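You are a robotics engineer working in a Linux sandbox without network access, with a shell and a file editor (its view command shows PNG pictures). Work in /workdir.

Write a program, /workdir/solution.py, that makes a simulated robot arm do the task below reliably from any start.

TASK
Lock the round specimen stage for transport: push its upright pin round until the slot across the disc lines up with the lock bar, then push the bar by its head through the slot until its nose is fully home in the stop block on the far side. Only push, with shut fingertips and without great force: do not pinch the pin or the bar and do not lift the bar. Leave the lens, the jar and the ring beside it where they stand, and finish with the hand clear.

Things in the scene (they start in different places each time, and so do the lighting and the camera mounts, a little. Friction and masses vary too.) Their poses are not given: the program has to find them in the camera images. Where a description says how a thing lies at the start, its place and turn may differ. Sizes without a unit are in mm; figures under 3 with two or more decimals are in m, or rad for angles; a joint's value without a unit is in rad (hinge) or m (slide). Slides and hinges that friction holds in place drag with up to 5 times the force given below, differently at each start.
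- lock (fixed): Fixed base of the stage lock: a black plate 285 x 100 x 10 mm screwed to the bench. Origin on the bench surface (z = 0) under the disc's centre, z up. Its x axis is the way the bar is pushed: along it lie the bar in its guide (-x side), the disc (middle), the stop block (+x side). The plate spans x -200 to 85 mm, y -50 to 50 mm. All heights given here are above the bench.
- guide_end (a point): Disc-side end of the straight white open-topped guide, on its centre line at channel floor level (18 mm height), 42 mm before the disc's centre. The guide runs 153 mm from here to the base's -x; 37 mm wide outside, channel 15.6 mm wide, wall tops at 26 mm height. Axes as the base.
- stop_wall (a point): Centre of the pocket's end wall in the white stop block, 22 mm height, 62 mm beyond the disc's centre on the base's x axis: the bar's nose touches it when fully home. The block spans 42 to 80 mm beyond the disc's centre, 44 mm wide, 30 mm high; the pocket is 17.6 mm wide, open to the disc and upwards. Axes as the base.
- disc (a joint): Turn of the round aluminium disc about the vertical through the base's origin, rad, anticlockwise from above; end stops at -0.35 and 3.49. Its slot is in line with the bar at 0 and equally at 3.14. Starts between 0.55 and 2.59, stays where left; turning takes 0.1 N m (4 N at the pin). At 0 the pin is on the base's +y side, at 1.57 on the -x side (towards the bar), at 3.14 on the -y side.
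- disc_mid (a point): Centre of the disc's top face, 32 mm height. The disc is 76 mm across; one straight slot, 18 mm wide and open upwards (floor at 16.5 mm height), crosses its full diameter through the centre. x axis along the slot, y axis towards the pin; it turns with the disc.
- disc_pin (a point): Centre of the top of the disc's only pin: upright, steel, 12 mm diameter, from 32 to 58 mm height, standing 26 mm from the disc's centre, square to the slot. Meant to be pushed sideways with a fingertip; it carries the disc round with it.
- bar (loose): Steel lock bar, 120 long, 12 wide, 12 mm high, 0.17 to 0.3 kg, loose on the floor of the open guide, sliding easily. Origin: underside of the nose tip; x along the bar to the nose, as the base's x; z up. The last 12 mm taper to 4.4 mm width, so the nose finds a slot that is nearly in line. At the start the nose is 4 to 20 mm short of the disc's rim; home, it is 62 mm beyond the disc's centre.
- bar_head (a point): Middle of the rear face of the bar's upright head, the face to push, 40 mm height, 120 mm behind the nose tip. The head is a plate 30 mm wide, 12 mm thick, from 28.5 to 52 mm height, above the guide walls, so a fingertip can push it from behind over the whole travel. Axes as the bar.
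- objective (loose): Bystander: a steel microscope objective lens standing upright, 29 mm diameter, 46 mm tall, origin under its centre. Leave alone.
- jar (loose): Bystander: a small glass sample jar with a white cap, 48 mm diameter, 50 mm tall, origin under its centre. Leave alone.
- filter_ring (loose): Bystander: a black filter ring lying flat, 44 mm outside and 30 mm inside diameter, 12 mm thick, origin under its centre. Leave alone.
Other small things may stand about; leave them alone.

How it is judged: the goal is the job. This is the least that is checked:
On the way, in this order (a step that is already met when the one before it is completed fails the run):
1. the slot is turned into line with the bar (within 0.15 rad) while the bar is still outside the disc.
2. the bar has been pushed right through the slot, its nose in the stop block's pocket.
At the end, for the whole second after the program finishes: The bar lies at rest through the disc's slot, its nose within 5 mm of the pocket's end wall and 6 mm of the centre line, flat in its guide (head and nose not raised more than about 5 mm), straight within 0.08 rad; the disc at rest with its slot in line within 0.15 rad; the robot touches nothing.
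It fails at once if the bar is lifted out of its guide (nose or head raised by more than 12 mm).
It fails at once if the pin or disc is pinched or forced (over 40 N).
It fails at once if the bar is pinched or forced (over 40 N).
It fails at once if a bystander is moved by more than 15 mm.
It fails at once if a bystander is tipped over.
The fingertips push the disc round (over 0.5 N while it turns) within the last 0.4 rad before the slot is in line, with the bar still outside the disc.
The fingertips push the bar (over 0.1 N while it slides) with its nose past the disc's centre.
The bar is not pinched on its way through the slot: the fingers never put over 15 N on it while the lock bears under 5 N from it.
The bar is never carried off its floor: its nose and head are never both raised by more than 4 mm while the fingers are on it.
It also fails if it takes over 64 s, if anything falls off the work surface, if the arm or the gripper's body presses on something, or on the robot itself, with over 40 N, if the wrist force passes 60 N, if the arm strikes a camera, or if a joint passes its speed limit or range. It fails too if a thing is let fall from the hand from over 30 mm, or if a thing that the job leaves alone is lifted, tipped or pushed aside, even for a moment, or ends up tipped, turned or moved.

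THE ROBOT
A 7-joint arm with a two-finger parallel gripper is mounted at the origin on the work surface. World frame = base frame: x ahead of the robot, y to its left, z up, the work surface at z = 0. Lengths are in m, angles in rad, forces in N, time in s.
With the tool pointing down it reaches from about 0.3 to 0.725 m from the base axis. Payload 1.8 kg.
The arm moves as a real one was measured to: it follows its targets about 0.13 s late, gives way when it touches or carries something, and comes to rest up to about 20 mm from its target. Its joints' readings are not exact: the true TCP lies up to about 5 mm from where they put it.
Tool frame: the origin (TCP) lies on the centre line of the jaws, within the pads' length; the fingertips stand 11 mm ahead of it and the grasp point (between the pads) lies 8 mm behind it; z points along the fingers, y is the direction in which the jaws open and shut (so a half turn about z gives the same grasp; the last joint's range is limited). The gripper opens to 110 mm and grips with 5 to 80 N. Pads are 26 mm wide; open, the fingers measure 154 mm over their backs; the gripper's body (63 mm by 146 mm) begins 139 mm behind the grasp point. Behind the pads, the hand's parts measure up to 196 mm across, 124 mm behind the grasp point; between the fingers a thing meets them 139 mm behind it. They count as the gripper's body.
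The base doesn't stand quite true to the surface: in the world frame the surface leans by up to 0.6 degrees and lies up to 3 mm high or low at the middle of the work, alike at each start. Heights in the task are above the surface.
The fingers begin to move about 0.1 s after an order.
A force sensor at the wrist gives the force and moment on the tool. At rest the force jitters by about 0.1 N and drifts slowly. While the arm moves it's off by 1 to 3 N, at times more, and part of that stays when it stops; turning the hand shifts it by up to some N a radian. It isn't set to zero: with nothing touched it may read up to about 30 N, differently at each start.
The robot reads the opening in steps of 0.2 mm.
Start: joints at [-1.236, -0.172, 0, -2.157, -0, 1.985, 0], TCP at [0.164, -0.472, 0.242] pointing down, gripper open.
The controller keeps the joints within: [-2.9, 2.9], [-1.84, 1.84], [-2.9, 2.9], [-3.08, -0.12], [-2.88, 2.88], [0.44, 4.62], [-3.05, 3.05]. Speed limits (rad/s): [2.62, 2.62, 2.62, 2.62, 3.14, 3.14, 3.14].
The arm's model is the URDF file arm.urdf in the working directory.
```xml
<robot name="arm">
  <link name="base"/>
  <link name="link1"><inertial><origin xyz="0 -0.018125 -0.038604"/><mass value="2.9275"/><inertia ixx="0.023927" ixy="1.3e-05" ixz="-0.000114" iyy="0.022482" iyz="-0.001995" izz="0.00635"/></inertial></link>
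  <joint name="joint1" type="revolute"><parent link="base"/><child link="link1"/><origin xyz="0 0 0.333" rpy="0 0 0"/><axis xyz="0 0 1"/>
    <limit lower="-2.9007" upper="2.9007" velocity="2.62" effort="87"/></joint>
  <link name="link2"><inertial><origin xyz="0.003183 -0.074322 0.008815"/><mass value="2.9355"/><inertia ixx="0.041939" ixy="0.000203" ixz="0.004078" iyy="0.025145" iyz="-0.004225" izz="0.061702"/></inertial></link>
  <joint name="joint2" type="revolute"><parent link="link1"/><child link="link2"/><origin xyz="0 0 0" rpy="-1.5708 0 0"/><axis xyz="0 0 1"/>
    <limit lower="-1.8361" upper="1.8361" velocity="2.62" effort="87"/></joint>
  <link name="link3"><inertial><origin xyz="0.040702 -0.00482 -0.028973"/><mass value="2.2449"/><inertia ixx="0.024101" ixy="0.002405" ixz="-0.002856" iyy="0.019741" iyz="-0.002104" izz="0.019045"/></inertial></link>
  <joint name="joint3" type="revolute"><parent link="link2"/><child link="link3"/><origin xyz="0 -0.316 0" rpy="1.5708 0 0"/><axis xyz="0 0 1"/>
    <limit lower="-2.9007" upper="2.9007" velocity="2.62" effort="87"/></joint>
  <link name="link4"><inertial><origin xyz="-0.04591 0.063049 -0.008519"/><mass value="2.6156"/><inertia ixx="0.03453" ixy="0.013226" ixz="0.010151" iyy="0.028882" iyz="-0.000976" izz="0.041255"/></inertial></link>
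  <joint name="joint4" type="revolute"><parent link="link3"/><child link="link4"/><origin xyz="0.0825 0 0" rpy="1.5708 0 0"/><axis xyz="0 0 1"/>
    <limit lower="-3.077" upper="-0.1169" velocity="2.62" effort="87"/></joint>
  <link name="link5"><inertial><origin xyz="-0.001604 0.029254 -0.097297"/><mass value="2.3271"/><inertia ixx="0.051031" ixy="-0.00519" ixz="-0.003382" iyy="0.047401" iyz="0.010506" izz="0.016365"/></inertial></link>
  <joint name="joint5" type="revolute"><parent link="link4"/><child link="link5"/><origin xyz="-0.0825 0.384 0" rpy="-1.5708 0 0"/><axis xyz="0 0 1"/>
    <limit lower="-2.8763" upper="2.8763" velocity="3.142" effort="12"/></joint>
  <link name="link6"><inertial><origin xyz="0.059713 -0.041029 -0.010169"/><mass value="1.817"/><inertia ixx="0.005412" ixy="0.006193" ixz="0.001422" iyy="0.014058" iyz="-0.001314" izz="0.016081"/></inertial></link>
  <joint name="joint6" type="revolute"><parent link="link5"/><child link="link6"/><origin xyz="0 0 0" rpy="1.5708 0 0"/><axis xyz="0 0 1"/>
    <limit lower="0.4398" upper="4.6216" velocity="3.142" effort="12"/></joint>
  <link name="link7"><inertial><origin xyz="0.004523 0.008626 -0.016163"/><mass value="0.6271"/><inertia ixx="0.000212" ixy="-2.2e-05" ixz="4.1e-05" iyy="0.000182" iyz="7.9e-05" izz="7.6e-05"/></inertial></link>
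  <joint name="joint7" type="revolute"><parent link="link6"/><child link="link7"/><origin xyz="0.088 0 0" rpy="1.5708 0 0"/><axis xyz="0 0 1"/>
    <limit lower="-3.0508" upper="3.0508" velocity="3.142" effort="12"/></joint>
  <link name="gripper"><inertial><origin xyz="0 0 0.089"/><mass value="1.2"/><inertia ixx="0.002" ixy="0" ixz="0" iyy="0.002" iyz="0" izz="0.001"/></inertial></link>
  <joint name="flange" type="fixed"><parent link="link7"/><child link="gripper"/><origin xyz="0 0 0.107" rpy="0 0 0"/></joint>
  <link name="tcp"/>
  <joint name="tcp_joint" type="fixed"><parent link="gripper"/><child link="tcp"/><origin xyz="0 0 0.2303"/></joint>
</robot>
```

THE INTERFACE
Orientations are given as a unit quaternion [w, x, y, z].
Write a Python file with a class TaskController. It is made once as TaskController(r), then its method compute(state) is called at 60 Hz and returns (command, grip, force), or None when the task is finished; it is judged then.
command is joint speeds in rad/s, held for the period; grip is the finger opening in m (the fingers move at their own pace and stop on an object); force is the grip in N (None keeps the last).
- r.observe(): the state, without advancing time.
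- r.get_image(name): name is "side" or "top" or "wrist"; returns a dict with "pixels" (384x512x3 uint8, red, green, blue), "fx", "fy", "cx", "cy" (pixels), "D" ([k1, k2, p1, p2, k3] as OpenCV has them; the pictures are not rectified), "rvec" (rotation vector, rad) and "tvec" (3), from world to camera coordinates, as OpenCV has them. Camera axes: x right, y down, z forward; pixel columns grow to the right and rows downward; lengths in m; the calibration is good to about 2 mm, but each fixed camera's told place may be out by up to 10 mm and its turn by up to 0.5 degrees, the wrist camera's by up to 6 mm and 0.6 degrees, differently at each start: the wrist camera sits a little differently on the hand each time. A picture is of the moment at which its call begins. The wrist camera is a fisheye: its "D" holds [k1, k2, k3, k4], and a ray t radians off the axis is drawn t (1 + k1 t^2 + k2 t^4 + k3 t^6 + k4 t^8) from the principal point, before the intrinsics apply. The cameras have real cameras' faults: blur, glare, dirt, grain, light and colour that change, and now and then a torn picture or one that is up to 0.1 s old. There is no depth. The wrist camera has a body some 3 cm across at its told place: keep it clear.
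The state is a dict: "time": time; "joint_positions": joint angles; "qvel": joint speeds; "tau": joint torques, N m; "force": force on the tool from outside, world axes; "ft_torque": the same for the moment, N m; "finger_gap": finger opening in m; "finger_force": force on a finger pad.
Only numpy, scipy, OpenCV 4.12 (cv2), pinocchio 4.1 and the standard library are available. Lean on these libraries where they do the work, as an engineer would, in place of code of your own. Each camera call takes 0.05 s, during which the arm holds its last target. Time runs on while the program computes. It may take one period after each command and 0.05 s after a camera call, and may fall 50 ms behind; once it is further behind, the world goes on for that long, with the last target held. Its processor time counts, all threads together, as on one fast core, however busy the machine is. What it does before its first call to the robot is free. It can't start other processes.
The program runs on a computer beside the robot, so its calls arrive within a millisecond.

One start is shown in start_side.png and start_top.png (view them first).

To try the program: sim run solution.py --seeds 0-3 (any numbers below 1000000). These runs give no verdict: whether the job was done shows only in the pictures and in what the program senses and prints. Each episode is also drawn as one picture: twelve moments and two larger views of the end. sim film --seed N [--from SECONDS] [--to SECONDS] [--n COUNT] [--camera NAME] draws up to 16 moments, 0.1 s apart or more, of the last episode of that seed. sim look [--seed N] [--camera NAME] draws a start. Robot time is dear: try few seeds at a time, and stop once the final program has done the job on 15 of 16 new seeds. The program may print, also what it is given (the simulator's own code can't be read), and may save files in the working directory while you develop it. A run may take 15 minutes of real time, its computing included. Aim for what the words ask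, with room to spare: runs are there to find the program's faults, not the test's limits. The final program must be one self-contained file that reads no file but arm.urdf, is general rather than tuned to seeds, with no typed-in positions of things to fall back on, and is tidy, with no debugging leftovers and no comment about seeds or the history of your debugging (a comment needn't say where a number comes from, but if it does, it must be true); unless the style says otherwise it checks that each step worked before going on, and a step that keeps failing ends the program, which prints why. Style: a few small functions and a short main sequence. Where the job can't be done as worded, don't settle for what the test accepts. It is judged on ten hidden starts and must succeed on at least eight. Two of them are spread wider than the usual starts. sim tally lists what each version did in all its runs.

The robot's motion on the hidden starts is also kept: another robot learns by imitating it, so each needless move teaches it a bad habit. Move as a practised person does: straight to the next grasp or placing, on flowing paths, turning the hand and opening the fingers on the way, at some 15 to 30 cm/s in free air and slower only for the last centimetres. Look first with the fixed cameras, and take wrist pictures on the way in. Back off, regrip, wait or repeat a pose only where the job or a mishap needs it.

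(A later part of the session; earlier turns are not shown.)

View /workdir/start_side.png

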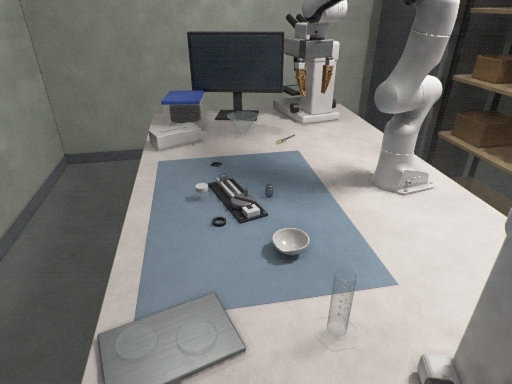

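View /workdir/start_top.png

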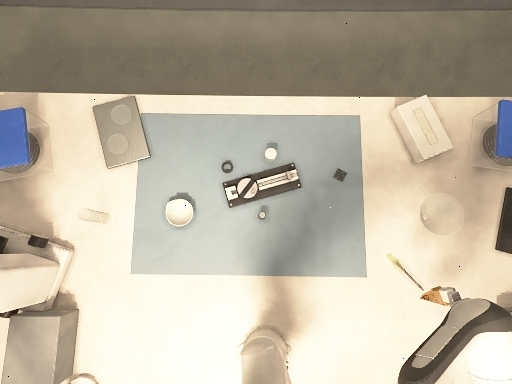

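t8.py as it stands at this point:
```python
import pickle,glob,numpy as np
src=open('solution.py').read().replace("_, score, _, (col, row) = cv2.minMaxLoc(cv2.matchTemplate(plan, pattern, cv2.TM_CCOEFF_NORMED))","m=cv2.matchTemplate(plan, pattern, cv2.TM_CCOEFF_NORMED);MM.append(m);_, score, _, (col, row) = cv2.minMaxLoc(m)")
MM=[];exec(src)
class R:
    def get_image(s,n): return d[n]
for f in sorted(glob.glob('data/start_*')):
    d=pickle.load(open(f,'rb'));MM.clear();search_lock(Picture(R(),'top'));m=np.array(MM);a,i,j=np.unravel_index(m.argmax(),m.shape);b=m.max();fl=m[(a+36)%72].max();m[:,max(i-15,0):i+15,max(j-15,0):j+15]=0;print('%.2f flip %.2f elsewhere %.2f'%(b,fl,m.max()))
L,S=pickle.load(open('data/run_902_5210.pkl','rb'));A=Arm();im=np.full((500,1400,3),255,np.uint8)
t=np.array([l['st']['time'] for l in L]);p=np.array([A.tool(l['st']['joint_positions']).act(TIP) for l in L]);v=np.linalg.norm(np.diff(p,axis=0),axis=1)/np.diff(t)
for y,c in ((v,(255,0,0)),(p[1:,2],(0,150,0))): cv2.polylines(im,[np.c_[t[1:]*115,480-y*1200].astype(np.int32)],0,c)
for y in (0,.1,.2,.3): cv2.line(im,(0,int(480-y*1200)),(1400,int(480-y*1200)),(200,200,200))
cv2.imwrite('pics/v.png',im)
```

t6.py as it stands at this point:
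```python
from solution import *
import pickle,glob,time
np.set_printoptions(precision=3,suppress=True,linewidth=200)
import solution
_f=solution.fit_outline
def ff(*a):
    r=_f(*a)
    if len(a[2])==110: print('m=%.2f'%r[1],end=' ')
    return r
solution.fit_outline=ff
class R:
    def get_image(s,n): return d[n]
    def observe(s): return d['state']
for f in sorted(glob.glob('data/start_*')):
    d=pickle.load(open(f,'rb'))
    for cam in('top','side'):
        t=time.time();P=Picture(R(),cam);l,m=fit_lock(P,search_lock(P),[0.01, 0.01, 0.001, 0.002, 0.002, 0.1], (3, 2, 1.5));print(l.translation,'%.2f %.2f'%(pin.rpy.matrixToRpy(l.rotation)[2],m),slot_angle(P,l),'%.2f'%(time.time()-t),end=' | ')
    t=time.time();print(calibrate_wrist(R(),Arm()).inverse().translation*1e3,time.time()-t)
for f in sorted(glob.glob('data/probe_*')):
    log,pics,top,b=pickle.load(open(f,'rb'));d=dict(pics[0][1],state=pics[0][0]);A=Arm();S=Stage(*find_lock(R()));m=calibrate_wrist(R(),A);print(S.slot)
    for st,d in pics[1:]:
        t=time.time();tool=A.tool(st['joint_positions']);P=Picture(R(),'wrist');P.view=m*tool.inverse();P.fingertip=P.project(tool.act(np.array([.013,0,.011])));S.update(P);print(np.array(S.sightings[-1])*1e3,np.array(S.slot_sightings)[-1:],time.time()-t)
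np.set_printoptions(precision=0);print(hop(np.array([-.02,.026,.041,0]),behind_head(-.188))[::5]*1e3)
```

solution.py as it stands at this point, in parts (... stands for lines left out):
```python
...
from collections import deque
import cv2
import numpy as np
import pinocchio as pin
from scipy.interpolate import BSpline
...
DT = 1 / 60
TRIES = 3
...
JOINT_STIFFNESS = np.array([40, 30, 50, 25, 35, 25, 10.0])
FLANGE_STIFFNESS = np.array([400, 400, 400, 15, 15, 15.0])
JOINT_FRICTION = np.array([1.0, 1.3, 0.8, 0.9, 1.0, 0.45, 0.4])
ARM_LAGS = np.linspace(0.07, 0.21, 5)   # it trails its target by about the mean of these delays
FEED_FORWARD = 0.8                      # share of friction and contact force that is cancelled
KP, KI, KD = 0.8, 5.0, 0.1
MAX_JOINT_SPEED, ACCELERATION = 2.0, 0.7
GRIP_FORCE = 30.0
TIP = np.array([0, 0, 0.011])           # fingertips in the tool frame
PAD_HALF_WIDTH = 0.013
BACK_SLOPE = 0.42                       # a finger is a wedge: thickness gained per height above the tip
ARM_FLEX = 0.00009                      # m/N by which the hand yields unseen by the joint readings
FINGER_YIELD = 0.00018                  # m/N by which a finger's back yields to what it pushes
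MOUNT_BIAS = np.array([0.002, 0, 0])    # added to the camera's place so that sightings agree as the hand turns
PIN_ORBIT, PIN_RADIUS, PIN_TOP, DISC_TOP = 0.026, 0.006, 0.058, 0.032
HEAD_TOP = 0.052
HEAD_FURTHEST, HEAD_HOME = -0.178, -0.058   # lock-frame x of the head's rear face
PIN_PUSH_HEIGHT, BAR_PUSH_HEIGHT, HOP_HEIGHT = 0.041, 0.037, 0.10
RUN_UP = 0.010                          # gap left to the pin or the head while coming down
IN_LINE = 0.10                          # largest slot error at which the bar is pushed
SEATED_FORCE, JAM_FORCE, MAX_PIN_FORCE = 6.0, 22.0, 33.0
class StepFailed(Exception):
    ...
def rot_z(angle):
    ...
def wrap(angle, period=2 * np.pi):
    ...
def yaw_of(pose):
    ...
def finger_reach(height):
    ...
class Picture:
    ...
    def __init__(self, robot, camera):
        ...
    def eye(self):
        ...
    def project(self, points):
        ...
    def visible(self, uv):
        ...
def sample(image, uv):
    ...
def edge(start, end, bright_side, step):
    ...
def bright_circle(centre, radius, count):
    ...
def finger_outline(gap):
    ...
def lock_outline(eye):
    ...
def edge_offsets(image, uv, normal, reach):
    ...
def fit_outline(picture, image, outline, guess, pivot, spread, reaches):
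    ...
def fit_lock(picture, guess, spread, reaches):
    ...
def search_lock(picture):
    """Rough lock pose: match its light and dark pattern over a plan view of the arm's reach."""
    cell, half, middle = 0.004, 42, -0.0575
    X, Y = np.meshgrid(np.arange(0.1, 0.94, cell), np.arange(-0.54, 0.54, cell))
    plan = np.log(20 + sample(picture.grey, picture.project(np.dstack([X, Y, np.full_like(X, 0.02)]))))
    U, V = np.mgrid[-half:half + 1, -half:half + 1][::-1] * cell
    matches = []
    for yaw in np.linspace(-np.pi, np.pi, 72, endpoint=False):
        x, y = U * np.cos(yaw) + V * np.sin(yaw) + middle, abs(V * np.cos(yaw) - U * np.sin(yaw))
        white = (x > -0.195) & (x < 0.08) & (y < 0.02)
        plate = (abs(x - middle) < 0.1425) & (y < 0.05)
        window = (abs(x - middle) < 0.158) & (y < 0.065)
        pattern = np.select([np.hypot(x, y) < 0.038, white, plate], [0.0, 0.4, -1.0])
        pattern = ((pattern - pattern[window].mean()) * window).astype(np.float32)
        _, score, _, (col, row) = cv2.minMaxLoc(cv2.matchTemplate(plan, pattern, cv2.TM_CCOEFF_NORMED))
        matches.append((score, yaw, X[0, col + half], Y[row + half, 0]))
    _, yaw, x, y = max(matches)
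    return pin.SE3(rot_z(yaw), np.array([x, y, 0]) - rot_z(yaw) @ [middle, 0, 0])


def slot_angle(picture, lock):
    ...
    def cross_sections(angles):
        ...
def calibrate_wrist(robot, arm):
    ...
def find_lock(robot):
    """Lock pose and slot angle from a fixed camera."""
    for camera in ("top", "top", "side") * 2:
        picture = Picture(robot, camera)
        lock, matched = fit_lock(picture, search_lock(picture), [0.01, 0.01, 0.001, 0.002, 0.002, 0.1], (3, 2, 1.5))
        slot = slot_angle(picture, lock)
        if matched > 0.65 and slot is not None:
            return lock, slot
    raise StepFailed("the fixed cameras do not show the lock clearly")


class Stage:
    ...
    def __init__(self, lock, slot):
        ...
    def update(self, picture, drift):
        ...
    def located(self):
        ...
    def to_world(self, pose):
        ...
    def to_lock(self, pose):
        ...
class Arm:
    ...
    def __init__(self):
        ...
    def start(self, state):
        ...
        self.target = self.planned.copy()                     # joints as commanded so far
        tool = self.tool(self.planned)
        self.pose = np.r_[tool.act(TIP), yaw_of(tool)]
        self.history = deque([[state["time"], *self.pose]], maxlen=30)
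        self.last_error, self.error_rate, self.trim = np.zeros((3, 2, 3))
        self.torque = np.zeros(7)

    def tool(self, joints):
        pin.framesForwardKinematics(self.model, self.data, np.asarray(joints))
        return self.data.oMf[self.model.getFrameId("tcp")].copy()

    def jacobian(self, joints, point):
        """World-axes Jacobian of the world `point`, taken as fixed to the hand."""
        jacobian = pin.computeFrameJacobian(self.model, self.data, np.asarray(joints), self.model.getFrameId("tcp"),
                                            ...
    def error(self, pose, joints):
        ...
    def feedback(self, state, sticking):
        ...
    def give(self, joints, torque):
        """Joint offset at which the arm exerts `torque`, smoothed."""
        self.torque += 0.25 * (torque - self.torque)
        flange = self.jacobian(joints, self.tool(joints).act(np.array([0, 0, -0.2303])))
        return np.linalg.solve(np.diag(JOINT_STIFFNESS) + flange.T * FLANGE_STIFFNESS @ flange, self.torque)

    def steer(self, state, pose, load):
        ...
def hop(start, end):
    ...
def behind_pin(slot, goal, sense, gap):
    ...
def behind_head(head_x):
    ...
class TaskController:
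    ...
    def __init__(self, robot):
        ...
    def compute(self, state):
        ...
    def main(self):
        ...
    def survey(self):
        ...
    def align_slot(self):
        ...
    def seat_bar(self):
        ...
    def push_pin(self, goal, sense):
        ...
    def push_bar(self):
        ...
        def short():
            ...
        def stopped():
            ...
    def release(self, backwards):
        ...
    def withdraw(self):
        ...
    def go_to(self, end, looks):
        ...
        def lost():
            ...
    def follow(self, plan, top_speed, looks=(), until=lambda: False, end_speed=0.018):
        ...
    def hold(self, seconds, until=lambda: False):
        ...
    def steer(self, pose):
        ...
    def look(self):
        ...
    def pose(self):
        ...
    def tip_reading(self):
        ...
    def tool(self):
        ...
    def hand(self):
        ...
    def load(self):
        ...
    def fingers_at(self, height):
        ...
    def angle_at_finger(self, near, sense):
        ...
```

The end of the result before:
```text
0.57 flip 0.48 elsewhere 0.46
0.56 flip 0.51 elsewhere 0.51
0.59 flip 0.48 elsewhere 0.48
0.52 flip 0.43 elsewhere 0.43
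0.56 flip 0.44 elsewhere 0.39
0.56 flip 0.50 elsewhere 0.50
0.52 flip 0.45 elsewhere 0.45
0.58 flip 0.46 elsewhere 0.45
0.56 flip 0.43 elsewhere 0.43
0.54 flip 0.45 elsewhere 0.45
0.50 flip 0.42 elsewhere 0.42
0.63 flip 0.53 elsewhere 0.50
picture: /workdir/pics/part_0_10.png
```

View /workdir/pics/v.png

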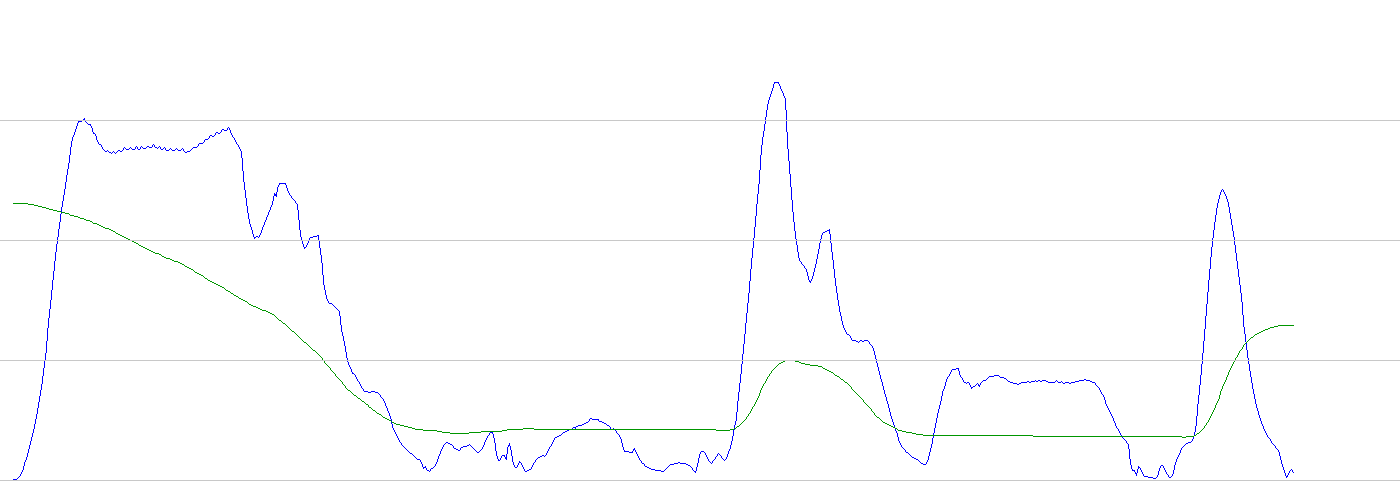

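```bash
cd /workdir; python3 - <<'E'
s=open('solution.py').read()
s=s.replace('''    U, V = np.mgrid[-half''','''    plan -= cv2.GaussianBlur(plan, None, 5)
    plan /= np.sqrt(cv2.GaussianBlur(plan * plan, None, 6) + 0.02)
    U, V = np.mgrid[-half''')
s=s.replace('''        window = (abs(x - middle) < 0.158) & (y < 0.065)
''','').replace('''[0.0, 0.4, -1.0])
        pattern = ((pattern - pattern[window].mean()) * window).astype(np.float32)
''','''[0.0, 0.4, -1.0]).astype(np.float32)
        pattern -= cv2.GaussianBlur(pattern, None, 5)
''')
open('solution.py','w').write(s)
E
python3 t8.py; sed -i '/^for f in sorted(glob.glob(.data\/probe/,$d' t6.py; python3 t6.py | cut -d'|' -f1,2
```

View /workdir/pics/part_0_10.png

```text
0.64 flip 0.53 elsewhere 0.51
0.62 flip 0.53 elsewhere 0.53
0.65 flip 0.52 elsewhere 0.52
0.59 flip 0.47 elsewhere 0.47
0.70 flip 0.54 elsewhere 0.54
0.60 flip 0.50 elsewhere 0.50
0.58 flip 0.52 elsewhere 0.52
0.64 flip 0.50 elsewhere 0.48
0.65 flip 0.50 elsewhere 0.50
0.64 flip 0.53 elsewhere 0.53
0.65 flip 0.54 elsewhere 0.54
0.67 flip 0.55 elsewhere 0.54
[ 0.553  0.1   -0.   ] 2.02 0.98 1.665 0.36 | [ 0.608 -0.008  0.   ] -1.12 0.55 3.125 0.32 
[0.599 0.067 0.   ] 1.08 0.97 1.665 0.39 | [ 0.598  0.084 -0.   ] 1.10 0.75 1.635 0.35 
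[0.472 0.123 0.   ] 1.65 0.98 2.045 0.34 | [0.473 0.131 0.   ] 1.65 0.81 2.03 0.37 
[0.603 0.002 0.   ] 1.16 0.97 1.105 0.32 | [ 0.606  0.017 -0.   ] 1.16 0.81 1.1 0.37 
[ 0.491  0.079 -0.   ] 1.15 0.97 2.3249999999999997 0.36 | [ 0.504  0.093 -0.   ] 1.15 0.69 2.3299999999999996 0.31 
[ 0.551  0.112 -0.   ] 1.45 0.97 1.94 0.33 | [0.55 0.12 0.  ] 1.44 0.87 1.9049999999999998 0.38 
[ 0.47   0.163 -0.   ] 1.35 0.98 0.65 0.33 | [ 0.473  0.169 -0.   ] 1.36 0.85 0.64 0.33 
[ 0.449  0.021 -0.   ] 1.30 0.99 2.1750000000000003 0.32 | [0.456 0.029 0.   ] 1.30 0.83 2.1550000000000002 0.31 
[0.484 0.026 0.   ] 1.86 0.97 0.775 0.31 | [ 0.508 -0.332 -0.001] -0.05 0.24 None 0.30 
[ 0.638  0.061 -0.   ] 1.85 0.98 0.6 0.31 | [ 0.633  0.094 -0.   ] 1.86 0.69 0.57 0.33 
[ 0.505  0.041 -0.   ] 1.10 0.99 2.48 0.37 | [0.528 0.035 0.   ] 1.10 0.79 2.475 0.35 
[ 0.53  0.06 -0.  ] 1.22 0.96 1.42 0.32 | [ 0.539  0.073 -0.   ] 1.22 0.84 1.4050000000000002 0.38
```

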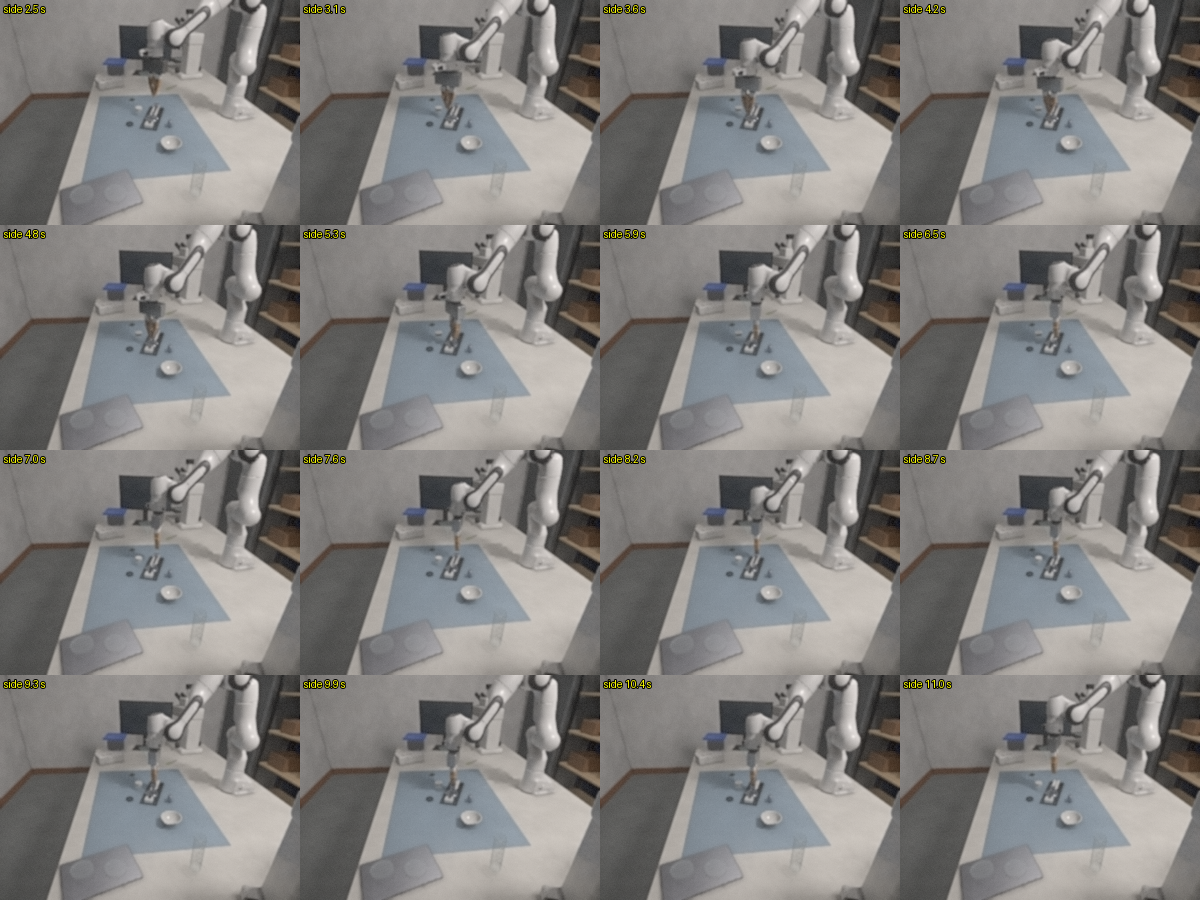

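```bash
cd /workdir; python3 - <<'E'
s=open('solution.py').read()
s=s.replace('''    _, yaw, x, y = max(matches)
    return pin.SE3(rot_z(yaw), np.array([x, y, 0]) - rot_z(yaw) @ [middle, 0, 0])
''','''    best = max(matches)
    reversed_best = max(match for match in matches if np.cos(match[1] - best[1]) < 0)
    return [pin.SE3(rot_z(yaw), np.array([x, y, 0]) - rot_z(yaw) @ [middle, 0, 0])
            for _, yaw, x, y in (best, reversed_best)]
''').replace('''"""Rough lock pose: match its light and dark pattern over a plan view of the arm's reach."""''','''"""Rough lock poses, one each way round, from matching its pattern over a plan view of the arm's reach."""''')
s=s.replace('''        lock, matched = fit_lock(picture, search_lock(picture), [0.01, 0.01, 0.001, 0.002, 0.002, 0.1], (3, 2, 1.5))
''','''        fits = [fit_lock(picture, guess, [0.01, 0.01, 0.001, 0.002, 0.002, 0.1], (3, 2, 1.5))
                for guess in search_lock(picture)]
        lock, matched = max(fits, key=lambda fit: fit[1])
''')
s=s.replace("self.tool(joints).act(np.array([0, 0, -0.2303]))",'self.tool(joints, "gripper").translation').replace('''    def tool(self, joints):
''','''    def tool(self, joints, frame="tcp"):
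''').replace('self.data.oMf[self.model.getFrameId("tcp")]','self.data.oMf[self.model.getFrameId(frame)]')
open('solution.py','w').write(s)
E
cat solution.py; awk 'length>120' solution.py
```

```text
"""Lock the specimen stage: push the pin until the slot is in line, then push the bar home.

Both pushes are made with the flat back of the shut fingers, hand pointing down.
A hand pose is (x, y, z, yaw) of the fingertips. Units are m, rad, N and s.
"""
from collections import deque

import cv2
import numpy as np
import pinocchio as pin
from scipy.interpolate import BSpline

cv2.setNumThreads(1)

DT = 1 / 60
TRIES = 3

# The arm as a spring between its target and its joints, fitted to its torque readings.
JOINT_STIFFNESS = np.array([40, 30, 50, 25, 35, 25, 10.0])
FLANGE_STIFFNESS = np.array([400, 400, 400, 15, 15, 15.0])
JOINT_FRICTION = np.array([1.0, 1.3, 0.8, 0.9, 1.0, 0.45, 0.4])
ARM_LAGS = np.linspace(0.07, 0.21, 5)   # it trails its target by about the mean of these delays
FEED_FORWARD = 0.8                      # share of friction and contact force that is cancelled
KP, KI, KD = 0.8, 5.0, 0.1
MAX_JOINT_SPEED, ACCELERATION = 2.0, 0.7
GRIP_FORCE = 30.0

TIP = np.array([0, 0, 0.011])           # fingertips in the tool frame
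PAD_HALF_WIDTH = 0.013
BACK_SLOPE = 0.42                       # a finger is a wedge: thickness gained per height above the tip
ARM_FLEX = 0.00009                      # m/N by which the hand yields unseen by the joint readings
FINGER_YIELD = 0.00018                  # m/N by which a finger's back yields to what it pushes
MOUNT_BIAS = np.array([0.002, 0, 0])    # added to the camera's place so that sightings agree as the hand turns

PIN_ORBIT, PIN_RADIUS, PIN_TOP, DISC_TOP = 0.026, 0.006, 0.058, 0.032
HEAD_TOP = 0.052
HEAD_FURTHEST, HEAD_HOME = -0.178, -0.058   # lock-frame x of the head's rear face

PIN_PUSH_HEIGHT, BAR_PUSH_HEIGHT, HOP_HEIGHT = 0.041, 0.037, 0.10
RUN_UP = 0.010                          # gap left to the pin or the head while coming down
IN_LINE = 0.10                          # largest slot error at which the bar is pushed
SEATED_FORCE, JAM_FORCE, MAX_PIN_FORCE = 6.0, 22.0, 33.0


class StepFailed(Exception):
    pass


def rot_z(angle):
    return pin.rpy.rpyToMatrix(0.0, 0.0, float(angle))


def wrap(angle, period=2 * np.pi):
    return (angle + period / 2) % period - period / 2


def yaw_of(pose):
    return pin.rpy.matrixToRpy(pose.rotation)[2]


def finger_reach(height):
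    """How far from the hand's axis a finger's back touches an edge `height` above the tip."""
    return BACK_SLOPE * height + 0.0036


# ---------------------------------------------------------------- seeing

class Picture:
    """A camera image with its projection; `view` maps world to camera coordinates."""

    def __init__(self, robot, camera):
        shot = robot.get_image(camera)
        self.rgb = shot["pixels"].astype(np.float32)
        self.grey = cv2.cvtColor(self.rgb, cv2.COLOR_RGB2GRAY)
        self.view = pin.SE3(pin.exp3(np.array(shot["rvec"], float)), np.array(shot["tvec"], float))
        self.K = np.array([[shot["fx"], 0, shot["cx"]], [0, shot["fy"], shot["cy"]], [0, 0, 1]])
        self.D = np.array(shot["D"], float)
        self.lens = cv2.fisheye.projectPoints if camera == "wrist" else cv2.projectPoints
        self.fingertip = None

    def eye(self):
        return self.view.inverse().translation

    def project(self, points):
        local = points.reshape(1, -1, 3) @ self.view.rotation.T + self.view.translation
        uv = self.lens(local, np.zeros(3), np.zeros(3), self.K, self.D)[0]
        return uv.reshape(*points.shape[:-1], 2)

    def visible(self, uv):
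        """False where the shut fingers and the hand cover a wrist picture."""
        if self.fingertip is None:
            return np.ones(uv.shape[:-1], bool)
        right, down = np.moveaxis(uv - self.fingertip, -1, 0)
        return (down < 80) & ((down + 5 < 0.62 * abs(right)) | (-right > 42 + 0.35 * abs(down)))


def sample(image, uv):
    return cv2.remap(image, uv.astype(np.float32), None, cv2.INTER_LINEAR, borderMode=cv2.BORDER_REPLICATE)


def edge(start, end, bright_side, step):
    """Rows of (point, direction along the edge, direction towards its brighter side)."""
    span = np.subtract(end, start)
    length = np.linalg.norm(span)
    return np.array([[p, span / length, bright_side] for p in np.linspace(start, end, int(length / step) + 1)])


def bright_circle(centre, radius, count):
    turn = np.linspace(0, 2 * np.pi, count, endpoint=False)
    ray = np.c_[np.cos(turn), np.sin(turn), 0 * turn]
    return np.stack([centre + radius * ray, np.cross([0, 0, 1], ray), -ray], 1)


def finger_outline(gap):
    """Edges of the open fingers against the bench, in the tool frame."""
    w, tip, edges = PAD_HALF_WIDTH, TIP[2], []
    for s in (-1, 1):
        y = s * gap / 2
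        back = [[w, y + s * (BACK_SLOPE * h - 0.001), tip - h] for h in (0.01, 0.06)]
        edges += [edge([0.8 * w, y, tip], [-0.8 * w, y, tip], [0, -s, 0], 0.002),
                  edge([-w, y, 0.006], [-w, y, -0.09], [0, -s, 0], 0.004),
                  edge(*back, [1, 0, 0], 0.003)]
    return np.concatenate(edges)


def lock_outline(eye):
    """Edges of the disc, screws, plate, guide and stop block as seen from `eye`, in the lock frame."""
    edges = [bright_circle([0, 0, DISC_TOP], 0.038, 48)]
    for s in (-1, 1):
        edges += [bright_circle([x, s * 0.04, 0.0125], 0.004, 14) for x in (-0.191, 0.076)]
        for a, b, out in (((-0.195, s * 0.05), (0.08, s * 0.05), (0, s)),
                          ((0.085, s * 0.03), (0.085, s * 0.047), (1, 0)),
                          ((-0.2, s * 0.03), (-0.2, s * 0.047), (-1, 0))):
            z = 0.0 if np.dot(eye[:2] - a, out) > 0 else 0.01
            edges.append(edge([*a, z], [*b, z], [*out, 0], 0.008 if out[1] else 0.003))
        for x0, x1, y, z in ((-0.15, -0.046, 0.0185, 0.026), (0.046, 0.077, 0.022, 0.03)):
            if s * eye[1] < y:      # a white part's side that faces the camera has no clean edge
                edges.append(edge([x0, s * y, z], [x1, s * y, z], [0, -s, 0], 0.005))
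    return np.concatenate(edges)


def edge_offsets(image, uv, normal, reach):
    """Pixel offset along each normal to the best rise in brightness, and that rise."""
    steps = np.arange(-reach - 1.5, reach + 1.6, 0.5)
    profile = sample(image, uv[:, None] + steps[:, None] * normal[:, None])
    rise, steps = profile[:, 4:] - profile[:, :-4], steps[2:-2]
    best = 1 + np.argmax((rise * np.exp(-0.5 * (steps / reach) ** 2))[:, 1:-1], 1)
    before, peak, after = (rise[np.arange(len(uv)), best + k] for k in (-1, 0, 1))
    fraction = 0.5 * (before - after) / np.minimum(before - 2 * peak + after, -1e-6)
    return steps[best] + 0.5 * np.clip(fraction, -1, 1), peak


def fit_outline(picture, image, outline, guess, pivot, spread, reaches):
    """Move a body from `guess` until its outline lies on the image's edges.

    `spread` is how far it may plausibly shift (3) and turn about `pivot` (3); `reaches` are the
    search ranges in pixels, one per round. Returns the pose and the share of edge points matched.
    """
    pose, motion, prior, small = guess, np.zeros(6), 1 / np.square(spread), 1e-5
    for reach in reaches:
        point, along, bright = (outline @ pose.rotation.T).transpose(1, 0, 2)
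        point = point + pose.translation
        nudges = [along, bright, *np.eye(3), *(np.cross(axis, point - pivot) for axis in np.eye(3))]
        uv = picture.project(point)
        flow = (picture.project(np.array([point + small * n for n in nudges])) - uv) / small
        normal = flow[0, :, ::-1] * [-1, 1] / np.linalg.norm(flow[0], axis=1, keepdims=True)
        normal *= np.sign((flow[1] * normal).sum(1, keepdims=True))
        jacobian = (flow[2:] * normal).sum(2).T
        offset, contrast = edge_offsets(image, uv, normal, reach)
        seen, step = picture.visible(uv), np.zeros(6)
        for scale in (reach, reach / 2, reach / 4, 0.5):
            weight = seen * np.clip(contrast / 20, 0, 1) ** 2 / (1 + ((offset - jacobian @ step) / scale) ** 2)
            step = np.linalg.solve(jacobian.T * weight @ jacobian + np.diag(prior),
                                   jacobian.T @ (weight * offset) - prior * motion)
        motion += step
        turn = pin.exp3(motion[3:])
        pose = pin.SE3(turn, pivot + motion[:3] - turn @ pivot) * guess
    matched = seen & (abs(offset - jacobian @ step) < 1) & (contrast > 6)
    return pose, matched.sum() / max(seen.sum(), 60)


def fit_lock(picture, guess, spread, reaches):
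    outline = lock_outline(guess.actInv(picture.eye()))
    return fit_outline(picture, picture.grey, outline, guess, guess.translation, spread, reaches)


def search_lock(picture):
    """Rough lock poses, one each way round, from matching its pattern over a plan view of the arm's reach."""
    cell, half, middle = 0.004, 42, -0.0575
    X, Y = np.meshgrid(np.arange(0.1, 0.94, cell), np.arange(-0.54, 0.54, cell))
    plan = np.log(20 + sample(picture.grey, picture.project(np.dstack([X, Y, np.full_like(X, 0.02)]))))
    plan -= cv2.GaussianBlur(plan, None, 5)
    plan /= np.sqrt(cv2.GaussianBlur(plan * plan, None, 6) + 0.02)
    U, V = np.mgrid[-half:half + 1, -half:half + 1][::-1] * cell
    matches = []
    for yaw in np.linspace(-np.pi, np.pi, 72, endpoint=False):
        x, y = U * np.cos(yaw) + V * np.sin(yaw) + middle, abs(V * np.cos(yaw) - U * np.sin(yaw))
        white = (x > -0.195) & (x < 0.08) & (y < 0.02)
        plate = (abs(x - middle) < 0.1425) & (y < 0.05)
        pattern = np.select([np.hypot(x, y) < 0.038, white, plate], [0.0, 0.4, -1.0]).astype(np.float32)
        pattern -= cv2.GaussianBlur(pattern, None, 5)
        _, score, _, (col, row) = cv2.minMaxLoc(cv2.matchTemplate(plan, pattern, cv2.TM_CCOEFF_NORMED))
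        matches.append((score, yaw, X[0, col + half], Y[row + half, 0]))
    best = max(matches)
    reversed_best = max(match for match in matches if np.cos(match[1] - best[1]) < 0)
    return [pin.SE3(rot_z(yaw), np.array([x, y, 0]) - rot_z(yaw) @ [middle, 0, 0])
            for _, yaw, x, y in (best, reversed_best)]


def slot_angle(picture, lock):
    """The dark slot's angle in [0, pi), or None if it is hidden or too faint."""
    cell = 0.001
    x, y = np.mgrid[-36:37:2, -36:37:2][::-1] * cell
    uv = picture.project(np.dstack([x, y, np.full_like(x, DISC_TOP)]) @ lock.rotation.T + lock.translation)
    u, v = np.meshgrid(np.linspace(-0.031, 0.031, 32), np.arange(-15, 16) * cell)

    def cross_sections(angles):
        c, s = np.cos(angles)[:, None, None], np.sin(angles)[:, None, None]
        grid = np.stack([u * c - v * s, u * s + v * c], -1).reshape(len(angles), -1, 2)
        pixels = sample(uv.astype(np.float32), (grid / cell + 36) / 2)
        seen = picture.visible(pixels).reshape(-1, *u.shape).all(1, keepdims=True)
        grey = sample(picture.grey, pixels).reshape(-1, *u.shape)
        return (grey * seen).sum(2) / np.maximum(seen.sum(2), 1), seen.mean((1, 2))

    angles = np.arange(0, np.pi, 0.04)
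    profile, seen = cross_sections(angles)
    depth = np.minimum(profile[:, :5].mean(1), profile[:, -5:].mean(1)) - profile[:, 10:21].mean(1)
    best = np.argmax(depth)
    if depth[best] < 8 or seen[best] < 0.6:
        return None
    angles = angles[best] + np.linspace(-0.2, 0.2, 81)
    sharpness = np.square(np.diff(cross_sections(angles)[0])).sum(1)
    return angles[np.argmax(np.convolve(sharpness, np.hanning(9), "same"))] % np.pi


def calibrate_wrist(robot, arm):
    """Tool-to-camera transform, corrected by where the open fingers appear."""
    shifts = np.mgrid[-6:7:1.5, -6:7:1.5, -6:7:3].reshape(3, -1).T / 1000
    for _ in range(2 * TRIES):
        state = robot.observe()
        picture, tool = Picture(robot, "wrist"), arm.tool(state["joint_positions"])
        blue, outline = picture.rgb[..., 2].copy(), finger_outline(state["finger_gap"])
        outside, inside = (sample(blue, picture.project((outline[:, 0] + side * outline[:, 2] + shifts[:, None])
                                                        @ tool.rotation.T + tool.translation))
                           for side in (0.0012, -0.0012))
        tool = tool * pin.SE3(np.eye(3), shifts[np.argmax(np.tanh((outside - inside) / 10).sum(1))])
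        tool, matched = fit_outline(picture, blue, outline, tool, picture.eye(), [0.003] * 3 + [0.006] * 3, (2, 1.5, 1.5))
        if matched > 0.75:
            return picture.view * tool * pin.SE3(np.eye(3), -MOUNT_BIAS)
    raise StepFailed("the wrist camera does not show the fingers clearly")


def find_lock(robot):
    """Lock pose and slot angle from a fixed camera."""
    for camera in ("top", "top", "side") * 2:
        picture = Picture(robot, camera)
        fits = [fit_lock(picture, guess, [0.01, 0.01, 0.001, 0.002, 0.002, 0.1], (3, 2, 1.5))
                for guess in search_lock(picture)]
        lock, matched = max(fits, key=lambda fit: fit[1])
        slot = slot_angle(picture, lock)
        if matched > 0.65 and slot is not None:
            return lock, slot
    raise StepFailed("the fixed cameras do not show the lock clearly")


class Stage:
    """Running estimate of the lock's pose (a Kalman filter) and of the slot's angle (a median)."""

    def __init__(self, lock, slot):
        self.origin, self.yaw, self.slot = lock.translation, yaw_of(lock), slot
        self.covariance = np.diag([0.015, 0.015, 0.005, 0.02]) ** 2
        self.slots_seen = deque(maxlen=3)
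        # Hand yaw with the fingers' backs square to the bar and the last joint nearest its middle.
        azimuth = np.arctan2(self.origin[1], self.origin[0])
        self.square_yaw = azimuth + wrap(self.yaw + np.pi / 2 - azimuth, np.pi) - self.yaw

    def update(self, picture, drift):
        """Take in a wrist picture; `drift` is how fast a stale one would displace (x, y, z, yaw)."""
        guess = pin.SE3(rot_z(self.yaw), self.origin)
        lock, matched = fit_lock(picture, guess, [0.02, 0.02, 0.005, 0.006, 0.006, 0.05], (14, 8, 4, 2, 2))
        if matched < 0.5:
            return
        surprise = np.r_[lock.translation - self.origin, wrap(yaw_of(lock) - self.yaw)]
        noise = np.diag([0.001, 0.001, 0.002, 0.004]) ** 2 / matched ** 4 + np.outer(drift, drift) * 0.06 ** 2
        self.covariance += np.diag([0.001, 0.001, 0.001, 0.002]) ** 2
        noise *= max(1, surprise @ np.linalg.solve(self.covariance + noise, surprise) / 6)
        gain = self.covariance @ np.linalg.inv(self.covariance + noise)
        self.covariance -= gain @ self.covariance
        self.origin, self.yaw = self.origin + gain[:3] @ surprise, self.yaw + gain[3] @ surprise
        slot = slot_angle(picture, lock)
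        if slot is not None:
            self.slots_seen.append(self.slot + wrap(slot - self.slot, np.pi))
            self.slot = np.median(self.slots_seen)

    def located(self):
        return np.sqrt(self.covariance.diagonal()[:3]).max() < 0.005

    def to_world(self, pose):
        """A hand pose from the lock frame, where yaw 0 is square to the bar."""
        return np.r_[rot_z(self.yaw) @ pose[:3] + self.origin, pose[3] + self.yaw + self.square_yaw]

    def to_lock(self, pose):
        return np.r_[(pose[:3] - self.origin) @ rot_z(self.yaw), pose[3] - self.yaw - self.square_yaw]


# ---------------------------------------------------------------- moving

class Arm:
    """Steers the fingertips along hand poses, making up for the arm's friction and give."""

    def __init__(self):
        self.model = pin.buildModelFromUrdf("arm.urdf")
        self.data = self.model.createData()

    def start(self, state):
        self.planned = np.array(state["joint_positions"])     # joints that put the hand at self.pose
        self.target = self.planned.copy()                     # joints as commanded so far
        tool = self.tool(self.planned)
        self.pose = np.r_[tool.act(TIP), yaw_of(tool)]
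        self.history = deque([[state["time"], *self.pose]], maxlen=30)
        self.last_error, self.error_rate, self.trim = np.zeros((3, 2, 3))
        self.torque = np.zeros(7)

    def tool(self, joints, frame="tcp"):
        pin.framesForwardKinematics(self.model, self.data, np.asarray(joints))
        return self.data.oMf[self.model.getFrameId(frame)].copy()

    def jacobian(self, joints, point):
        """World-axes Jacobian of the world `point`, taken as fixed to the hand."""
        jacobian = pin.computeFrameJacobian(self.model, self.data, np.asarray(joints), self.model.getFrameId("tcp"),
                                            pin.WORLD)
        jacobian[:3] -= pin.skew(point) @ jacobian[3:]
        return jacobian

    def error(self, pose, joints):
        """Shift and turn that would take the hand from `joints` to `pose`."""
        tool, pointing_down = self.tool(joints), rot_z(pose[3]) @ np.diag([1, -1, -1])
        return np.array([pose[:3] - tool.act(TIP), pin.log3(pointing_down @ tool.rotation.T)])

    def feedback(self, state, sticking):
        """PID on the error from where the hand should be by now. The summed part turns with the hand."""
        self.history.append([state["time"], *self.pose])
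        times, *poses = np.transpose(self.history)
        due = [np.interp(state["time"] - ARM_LAGS, times, values).mean() for values in poses]
        error, axes = self.error(due, state["joint_positions"]), rot_z(self.pose[3])
        self.error_rate += 0.4 * ((error - self.last_error) / DT - self.error_rate)
        self.last_error = error
        growth = KI * DT * error @ axes
        if sticking:        # a loaded finger cannot slide sideways or in height
            growth[0, [0, 2]] = 0
        self.trim = np.clip(self.trim + growth, [[-0.04], [-0.15]], [[0.04], [0.15]])
        return (KP * error + KD * self.error_rate + self.trim @ axes.T).ravel()

    def give(self, joints, torque):
        """Joint offset at which the arm exerts `torque`, smoothed."""
        self.torque += 0.25 * (torque - self.torque)
        flange = self.jacobian(joints, self.tool(joints, "gripper").translation)
        return np.linalg.solve(np.diag(JOINT_STIFFNESS) + flange.T * FLANGE_STIFFNESS @ flange, self.torque)

    def steer(self, state, pose, load):
        """The command for this period; `load` is the contact force on the fingertips."""
        jacobian = self.jacobian(self.planned, self.pose[:3])
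        inverse = np.linalg.pinv(jacobian)
        elbow_up = -0.03 * self.planned[2] * np.eye(7)[2]
        advance = elbow_up + inverse @ (self.error(pose, self.planned).ravel() - jacobian @ elbow_up)
        self.planned, self.pose = self.planned + advance, pose
        across = rot_z(pose[3])[:, 1]
        push = load @ across
        on_back = push * across + [0, 0, BACK_SLOPE * abs(push)]
        torque = FEED_FORWARD * (JOINT_FRICTION * np.tanh(advance / DT / 0.02) - jacobian[:3].T @ on_back)
        wanted = (self.planned + inverse @ self.feedback(state, sticking=abs(push) > 3)
                  + self.give(state["joint_positions"], torque))
        step = np.clip(wanted, self.model.lowerPositionLimit + 0.05, self.model.upperPositionLimit - 0.05) - self.target
        step /= max(1.0, abs(step).max() / (MAX_JOINT_SPEED * DT))
        self.target += step
        return step / DT, 0.0, GRIP_FORCE


def hop(start, end):
    """A flowing path up from `start`, across, and straight down to `end`."""
    lift = [*start[:2], max(start[2], HOP_HEIGHT), start[3]]
    over = [*end[:2], HOP_HEIGHT + 0.3 * (lift[2] - HOP_HEIGHT), end[3]]
    spline = BSpline([0, 0, 0, 0, 0.5, 1, 1, 1, 1], np.array([start, lift, over, (over + end) / 2, end]), 3)
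    return spline(np.linspace(0, 1, 100))


def behind_pin(slot, goal, sense, gap):
    """Lock-frame hand pose with a finger's back `gap` behind the pin, which is to turn in `sense`."""
    standoff = PIN_RADIUS + finger_reach(PIN_TOP - PIN_PUSH_HEIGHT) + gap
    return np.r_[rot_z(slot) @ [sense * standoff, PIN_ORBIT, PIN_PUSH_HEIGHT], slot - goal]


def behind_head(head_x):
    """Lock-frame hand pose with a finger's back on the bar's head."""
    return np.array([head_x - finger_reach(HEAD_TOP - BAR_PUSH_HEIGHT), 0, BAR_PUSH_HEIGHT, 0])


# ---------------------------------------------------------------- the job

class TaskController:
    """The job is a generator that yields one command per period. Its poses are in the lock frame."""

    def __init__(self, robot):
        self.robot, self.arm = robot, Arm()
        self.stage, self.speed, self.unloaded = None, 0.0, None
        self.forces = deque(maxlen=8)
        self.steps = self.main()

    def compute(self, state):
        self.state = state
        self.forces.append(state["force"])
        return next(self.steps, None)

    def main(self):
        try:
            self.survey()
            yield from self.align_slot()
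            yield from self.seat_bar()
        except StepFailed as why:
            print("Stopped:", why)
        if self.stage:
            yield from self.withdraw()

    def survey(self):
        self.mount = calibrate_wrist(self.robot, self.arm)
        self.stage = Stage(*find_lock(self.robot))
        self.state = self.robot.observe()
        self.arm.start(self.state)

    def align_slot(self):
        """Turn the disc the short way. The pictures taken on the way to the bar's head check the result."""
        stage = self.stage
        goal = np.pi * round(stage.slot / np.pi)
        for _ in range(TRIES):
            sense = np.sign(goal - stage.slot)
            yield from self.go_to(lambda: behind_pin(stage.slot, goal, sense, RUN_UP),
                                  looks=(0.2, 0.14, 0.095, 0.06, 0.038))
            yield from self.push_pin(goal, sense)
            yield from self.go_to(lambda: behind_head(HEAD_FURTHEST - RUN_UP), looks=(0.13, 0.09, 0.055))
            if abs(goal - stage.slot) < IN_LINE:
                return
        raise StepFailed(f"the slot stays {abs(goal - stage.slot):.2f} rad out of line")

    def seat_bar(self):
        for attempt in range(TRIES):
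            if attempt:
                yield from self.go_to(lambda: behind_head(HEAD_FURTHEST - RUN_UP), looks=(0.09, 0.055))
            seated, short = yield from self.push_bar()
            if seated:
                return
        raise StepFailed(f"the bar does not seat; the push ends {1000 * short:.0f} mm short of home")

    def push_pin(self, goal, sense):
        """Carry the pin round to `goal`. The hand turns with the disc; only the push runs ahead of it."""
        start = slot = self.stage.slot
        looks = [0.015, 0.007]
        self.unloaded = np.mean(self.forces, axis=0)
        left = sense * (goal - self.angle_at_finger(slot, sense)) * PIN_ORBIT       # arc still to be ordered
        for _ in range(round(6.0 / DT)):
            reached = self.angle_at_finger(slot, sense)
            slot += 0.3 * (start + sense * max(0.0, sense * (reached - start)) - slot)
            to_go = sense * (goal - reached) * PIN_ORBIT
            if to_go < 0.0006 or np.linalg.norm(self.load()) > MAX_PIN_FORCE:
                break
            self.speed = min(self.speed + ACCELERATION * DT, 0.03, 0.008 + 2.0 * max(left, 0))
            left = max(left - self.speed * DT, to_go - 0.008, -0.0015)
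            facing = slot + sense * np.clip(sense * (goal - slot) - max(left, 0) / PIN_ORBIT, 0, 0.12)
            pose, onward = behind_pin(facing, goal, sense, 0.0), rot_z(facing) @ [-sense, 0, 0]
            pose[:3] += onward * ((self.tip_reading() - pose[:3]) @ onward + to_go - left)
            yield self.steer(self.pose() + 0.3 * (pose - self.pose()))
            if looks and to_go < looks[0]:
                looks.pop(0)
                self.look()
        self.stage.slot = slot
        self.stage.slots_seen.clear()
        yield from self.release(rot_z(slot) @ [sense, 0, 0])

    def push_bar(self):
        """Push until the bar stops. Returns whether it stopped at home, and how far short of home."""
        def short():
            centre, reach = self.fingers_at(HEAD_TOP)
            return HEAD_HOME - centre[0] - reach

        def stopped():
            resistance = -self.load() @ rot_z(self.stage.yaw)[:, 0]
            return resistance > (SEATED_FORCE if short() < 0.008 else JAM_FORCE)

        self.unloaded = np.mean(self.forces, axis=0)
        yield from self.follow(lambda: [behind_head(HEAD_FURTHEST - RUN_UP), behind_head(HEAD_HOME + 0.007)], 0.08,
                               until=stopped, end_speed=0.01)
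        yield from self.hold(1.5, until=stopped)
        blocked = stopped()
        self.look()
        missing = short()
        yield from self.release(np.array([-1, 0, 0]))
        return blocked and abs(missing) < 0.004, missing

    def release(self, backwards):
        """Take the load off the finger and ease it off what it has pushed."""
        start = self.pose()
        end = np.r_[self.tip_reading() + 0.006 * backwards, start[3]]
        self.unloaded = None
        for pose in np.linspace(start, end, 13)[1:]:
            self.arm.trim *= 0.8
            yield self.steer(pose)
        self.speed = 0.04

    def withdraw(self):
        start = self.pose()
        yield from self.follow(lambda: [start, [*start[:2], max(start[2], 0.13), start[3]]], 0.2, end_speed=0.04)
        yield from self.hold(0.25)

    def go_to(self, end, looks):
        """Hop to end(), but come down only if the wrist camera has placed the lock."""
        def lost():
            return self.pose()[2] < PIN_TOP + 0.018 and not self.stage.located()

        for _ in range(TRIES):
            start = self.pose()
            yield from self.follow(lambda: hop(start, end()), 0.28, looks, until=lost)
            if self.stage.located():
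                return
            yield from self.hold(0.3)
            for _ in range(TRIES):
                self.look()
        raise StepFailed("the wrist camera does not show the lock clearly")

    def follow(self, plan, top_speed, looks=(), until=lambda: False, end_speed=0.018):
        """Run along plan(); take a wrist picture and plan again at each distance-to-go in `looks`."""
        path = np.array(plan())[::-1]
        to_go = np.r_[0, np.linalg.norm(np.diff(path[:, :3], axis=0), axis=1).cumsum()]
        left = to_go[-1]
        looks = [distance for distance in looks if distance < left]
        while left > 0 and not until():
            if looks and left < looks[0]:
                looks.pop(0)
                self.look()
                path = np.array(plan())[::-1]
            self.speed = min(self.speed + ACCELERATION * DT, top_speed, end_speed + 3.0 * left)
            here, ahead = np.transpose([np.interp([left, left - self.speed * DT], to_go, values) for values in path.T])
            left -= self.speed * DT
            yield self.steer(ahead + 0.88 * (self.pose() - here))       # any offset from the path fades out

    def hold(self, seconds, until=lambda: False):
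        self.speed = 0.0
        for _ in range(round(seconds / DT)):
            if until():
                return
            yield self.steer(self.pose())

    def steer(self, pose):
        return self.arm.steer(self.state, self.stage.to_world(pose), self.load())

    def look(self):
        self.state = self.robot.observe()
        picture, tool = Picture(self.robot, "wrist"), self.tool()
        picture.view = self.mount * tool.inverse()
        picture.fingertip = picture.project(tool.act(TIP + MOUNT_BIAS + [PAD_HALF_WIDTH, 0, 0]))
        twist = self.arm.jacobian(self.state["joint_positions"], self.stage.origin) @ self.state["qvel"]
        self.stage.update(picture, twist[[0, 1, 2, 5]])
        self.state = self.robot.observe()

    def pose(self):
        """The hand pose last ordered."""
        return self.stage.to_lock(self.arm.pose)

    def tip_reading(self):
        """Where the joint readings put the fingertips."""
        return (self.arm.tool(self.state["joint_positions"]).act(TIP) - self.stage.origin) @ rot_z(self.stage.yaw)

    def tool(self):
        """Where the tool frame now is in the world."""
        return pin.SE3(np.eye(3), ARM_FLEX * self.load() * [1, 1, 0]) * self.arm.tool(self.state["joint_positions"])

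    def hand(self):
        return pin.SE3(rot_z(self.stage.yaw), self.stage.origin).actInv(self.tool())

    def load(self):
        """Force on the fingers since the push began."""
        return np.zeros(3) if self.unloaded is None else (self.forces[-1] + self.forces[-2]) / 2 - self.unloaded

    def fingers_at(self, height):
        """The point of the hand's axis at `height`, and how far the fingers' backs reach from it."""
        hand = self.hand()
        above_tip = height - hand.act(TIP)[2]
        return hand.act(TIP - [0, 0, above_tip]), finger_reach(above_tip) - FINGER_YIELD * np.hypot(*self.load()[:2])

    def angle_at_finger(self, near, sense):
        """The disc angle, close to `near`, at which the pin just touches the finger's back."""
        centre, reach = self.fingers_at(PIN_TOP)
        facing = near + wrap(yaw_of(self.hand()) + np.pi / 2 - near, np.pi)
        offset = (centre @ rot_z(facing))[0] - sense * (reach + PIN_RADIUS)
        return facing - np.arcsin(np.clip(offset / PIN_ORBIT, -1, 1))
        tool, matched = fit_outline(picture, blue, outline, tool, picture.eye(), [0.003] * 3 + [0.006] * 3, (2, 1.5, 1.5))
```

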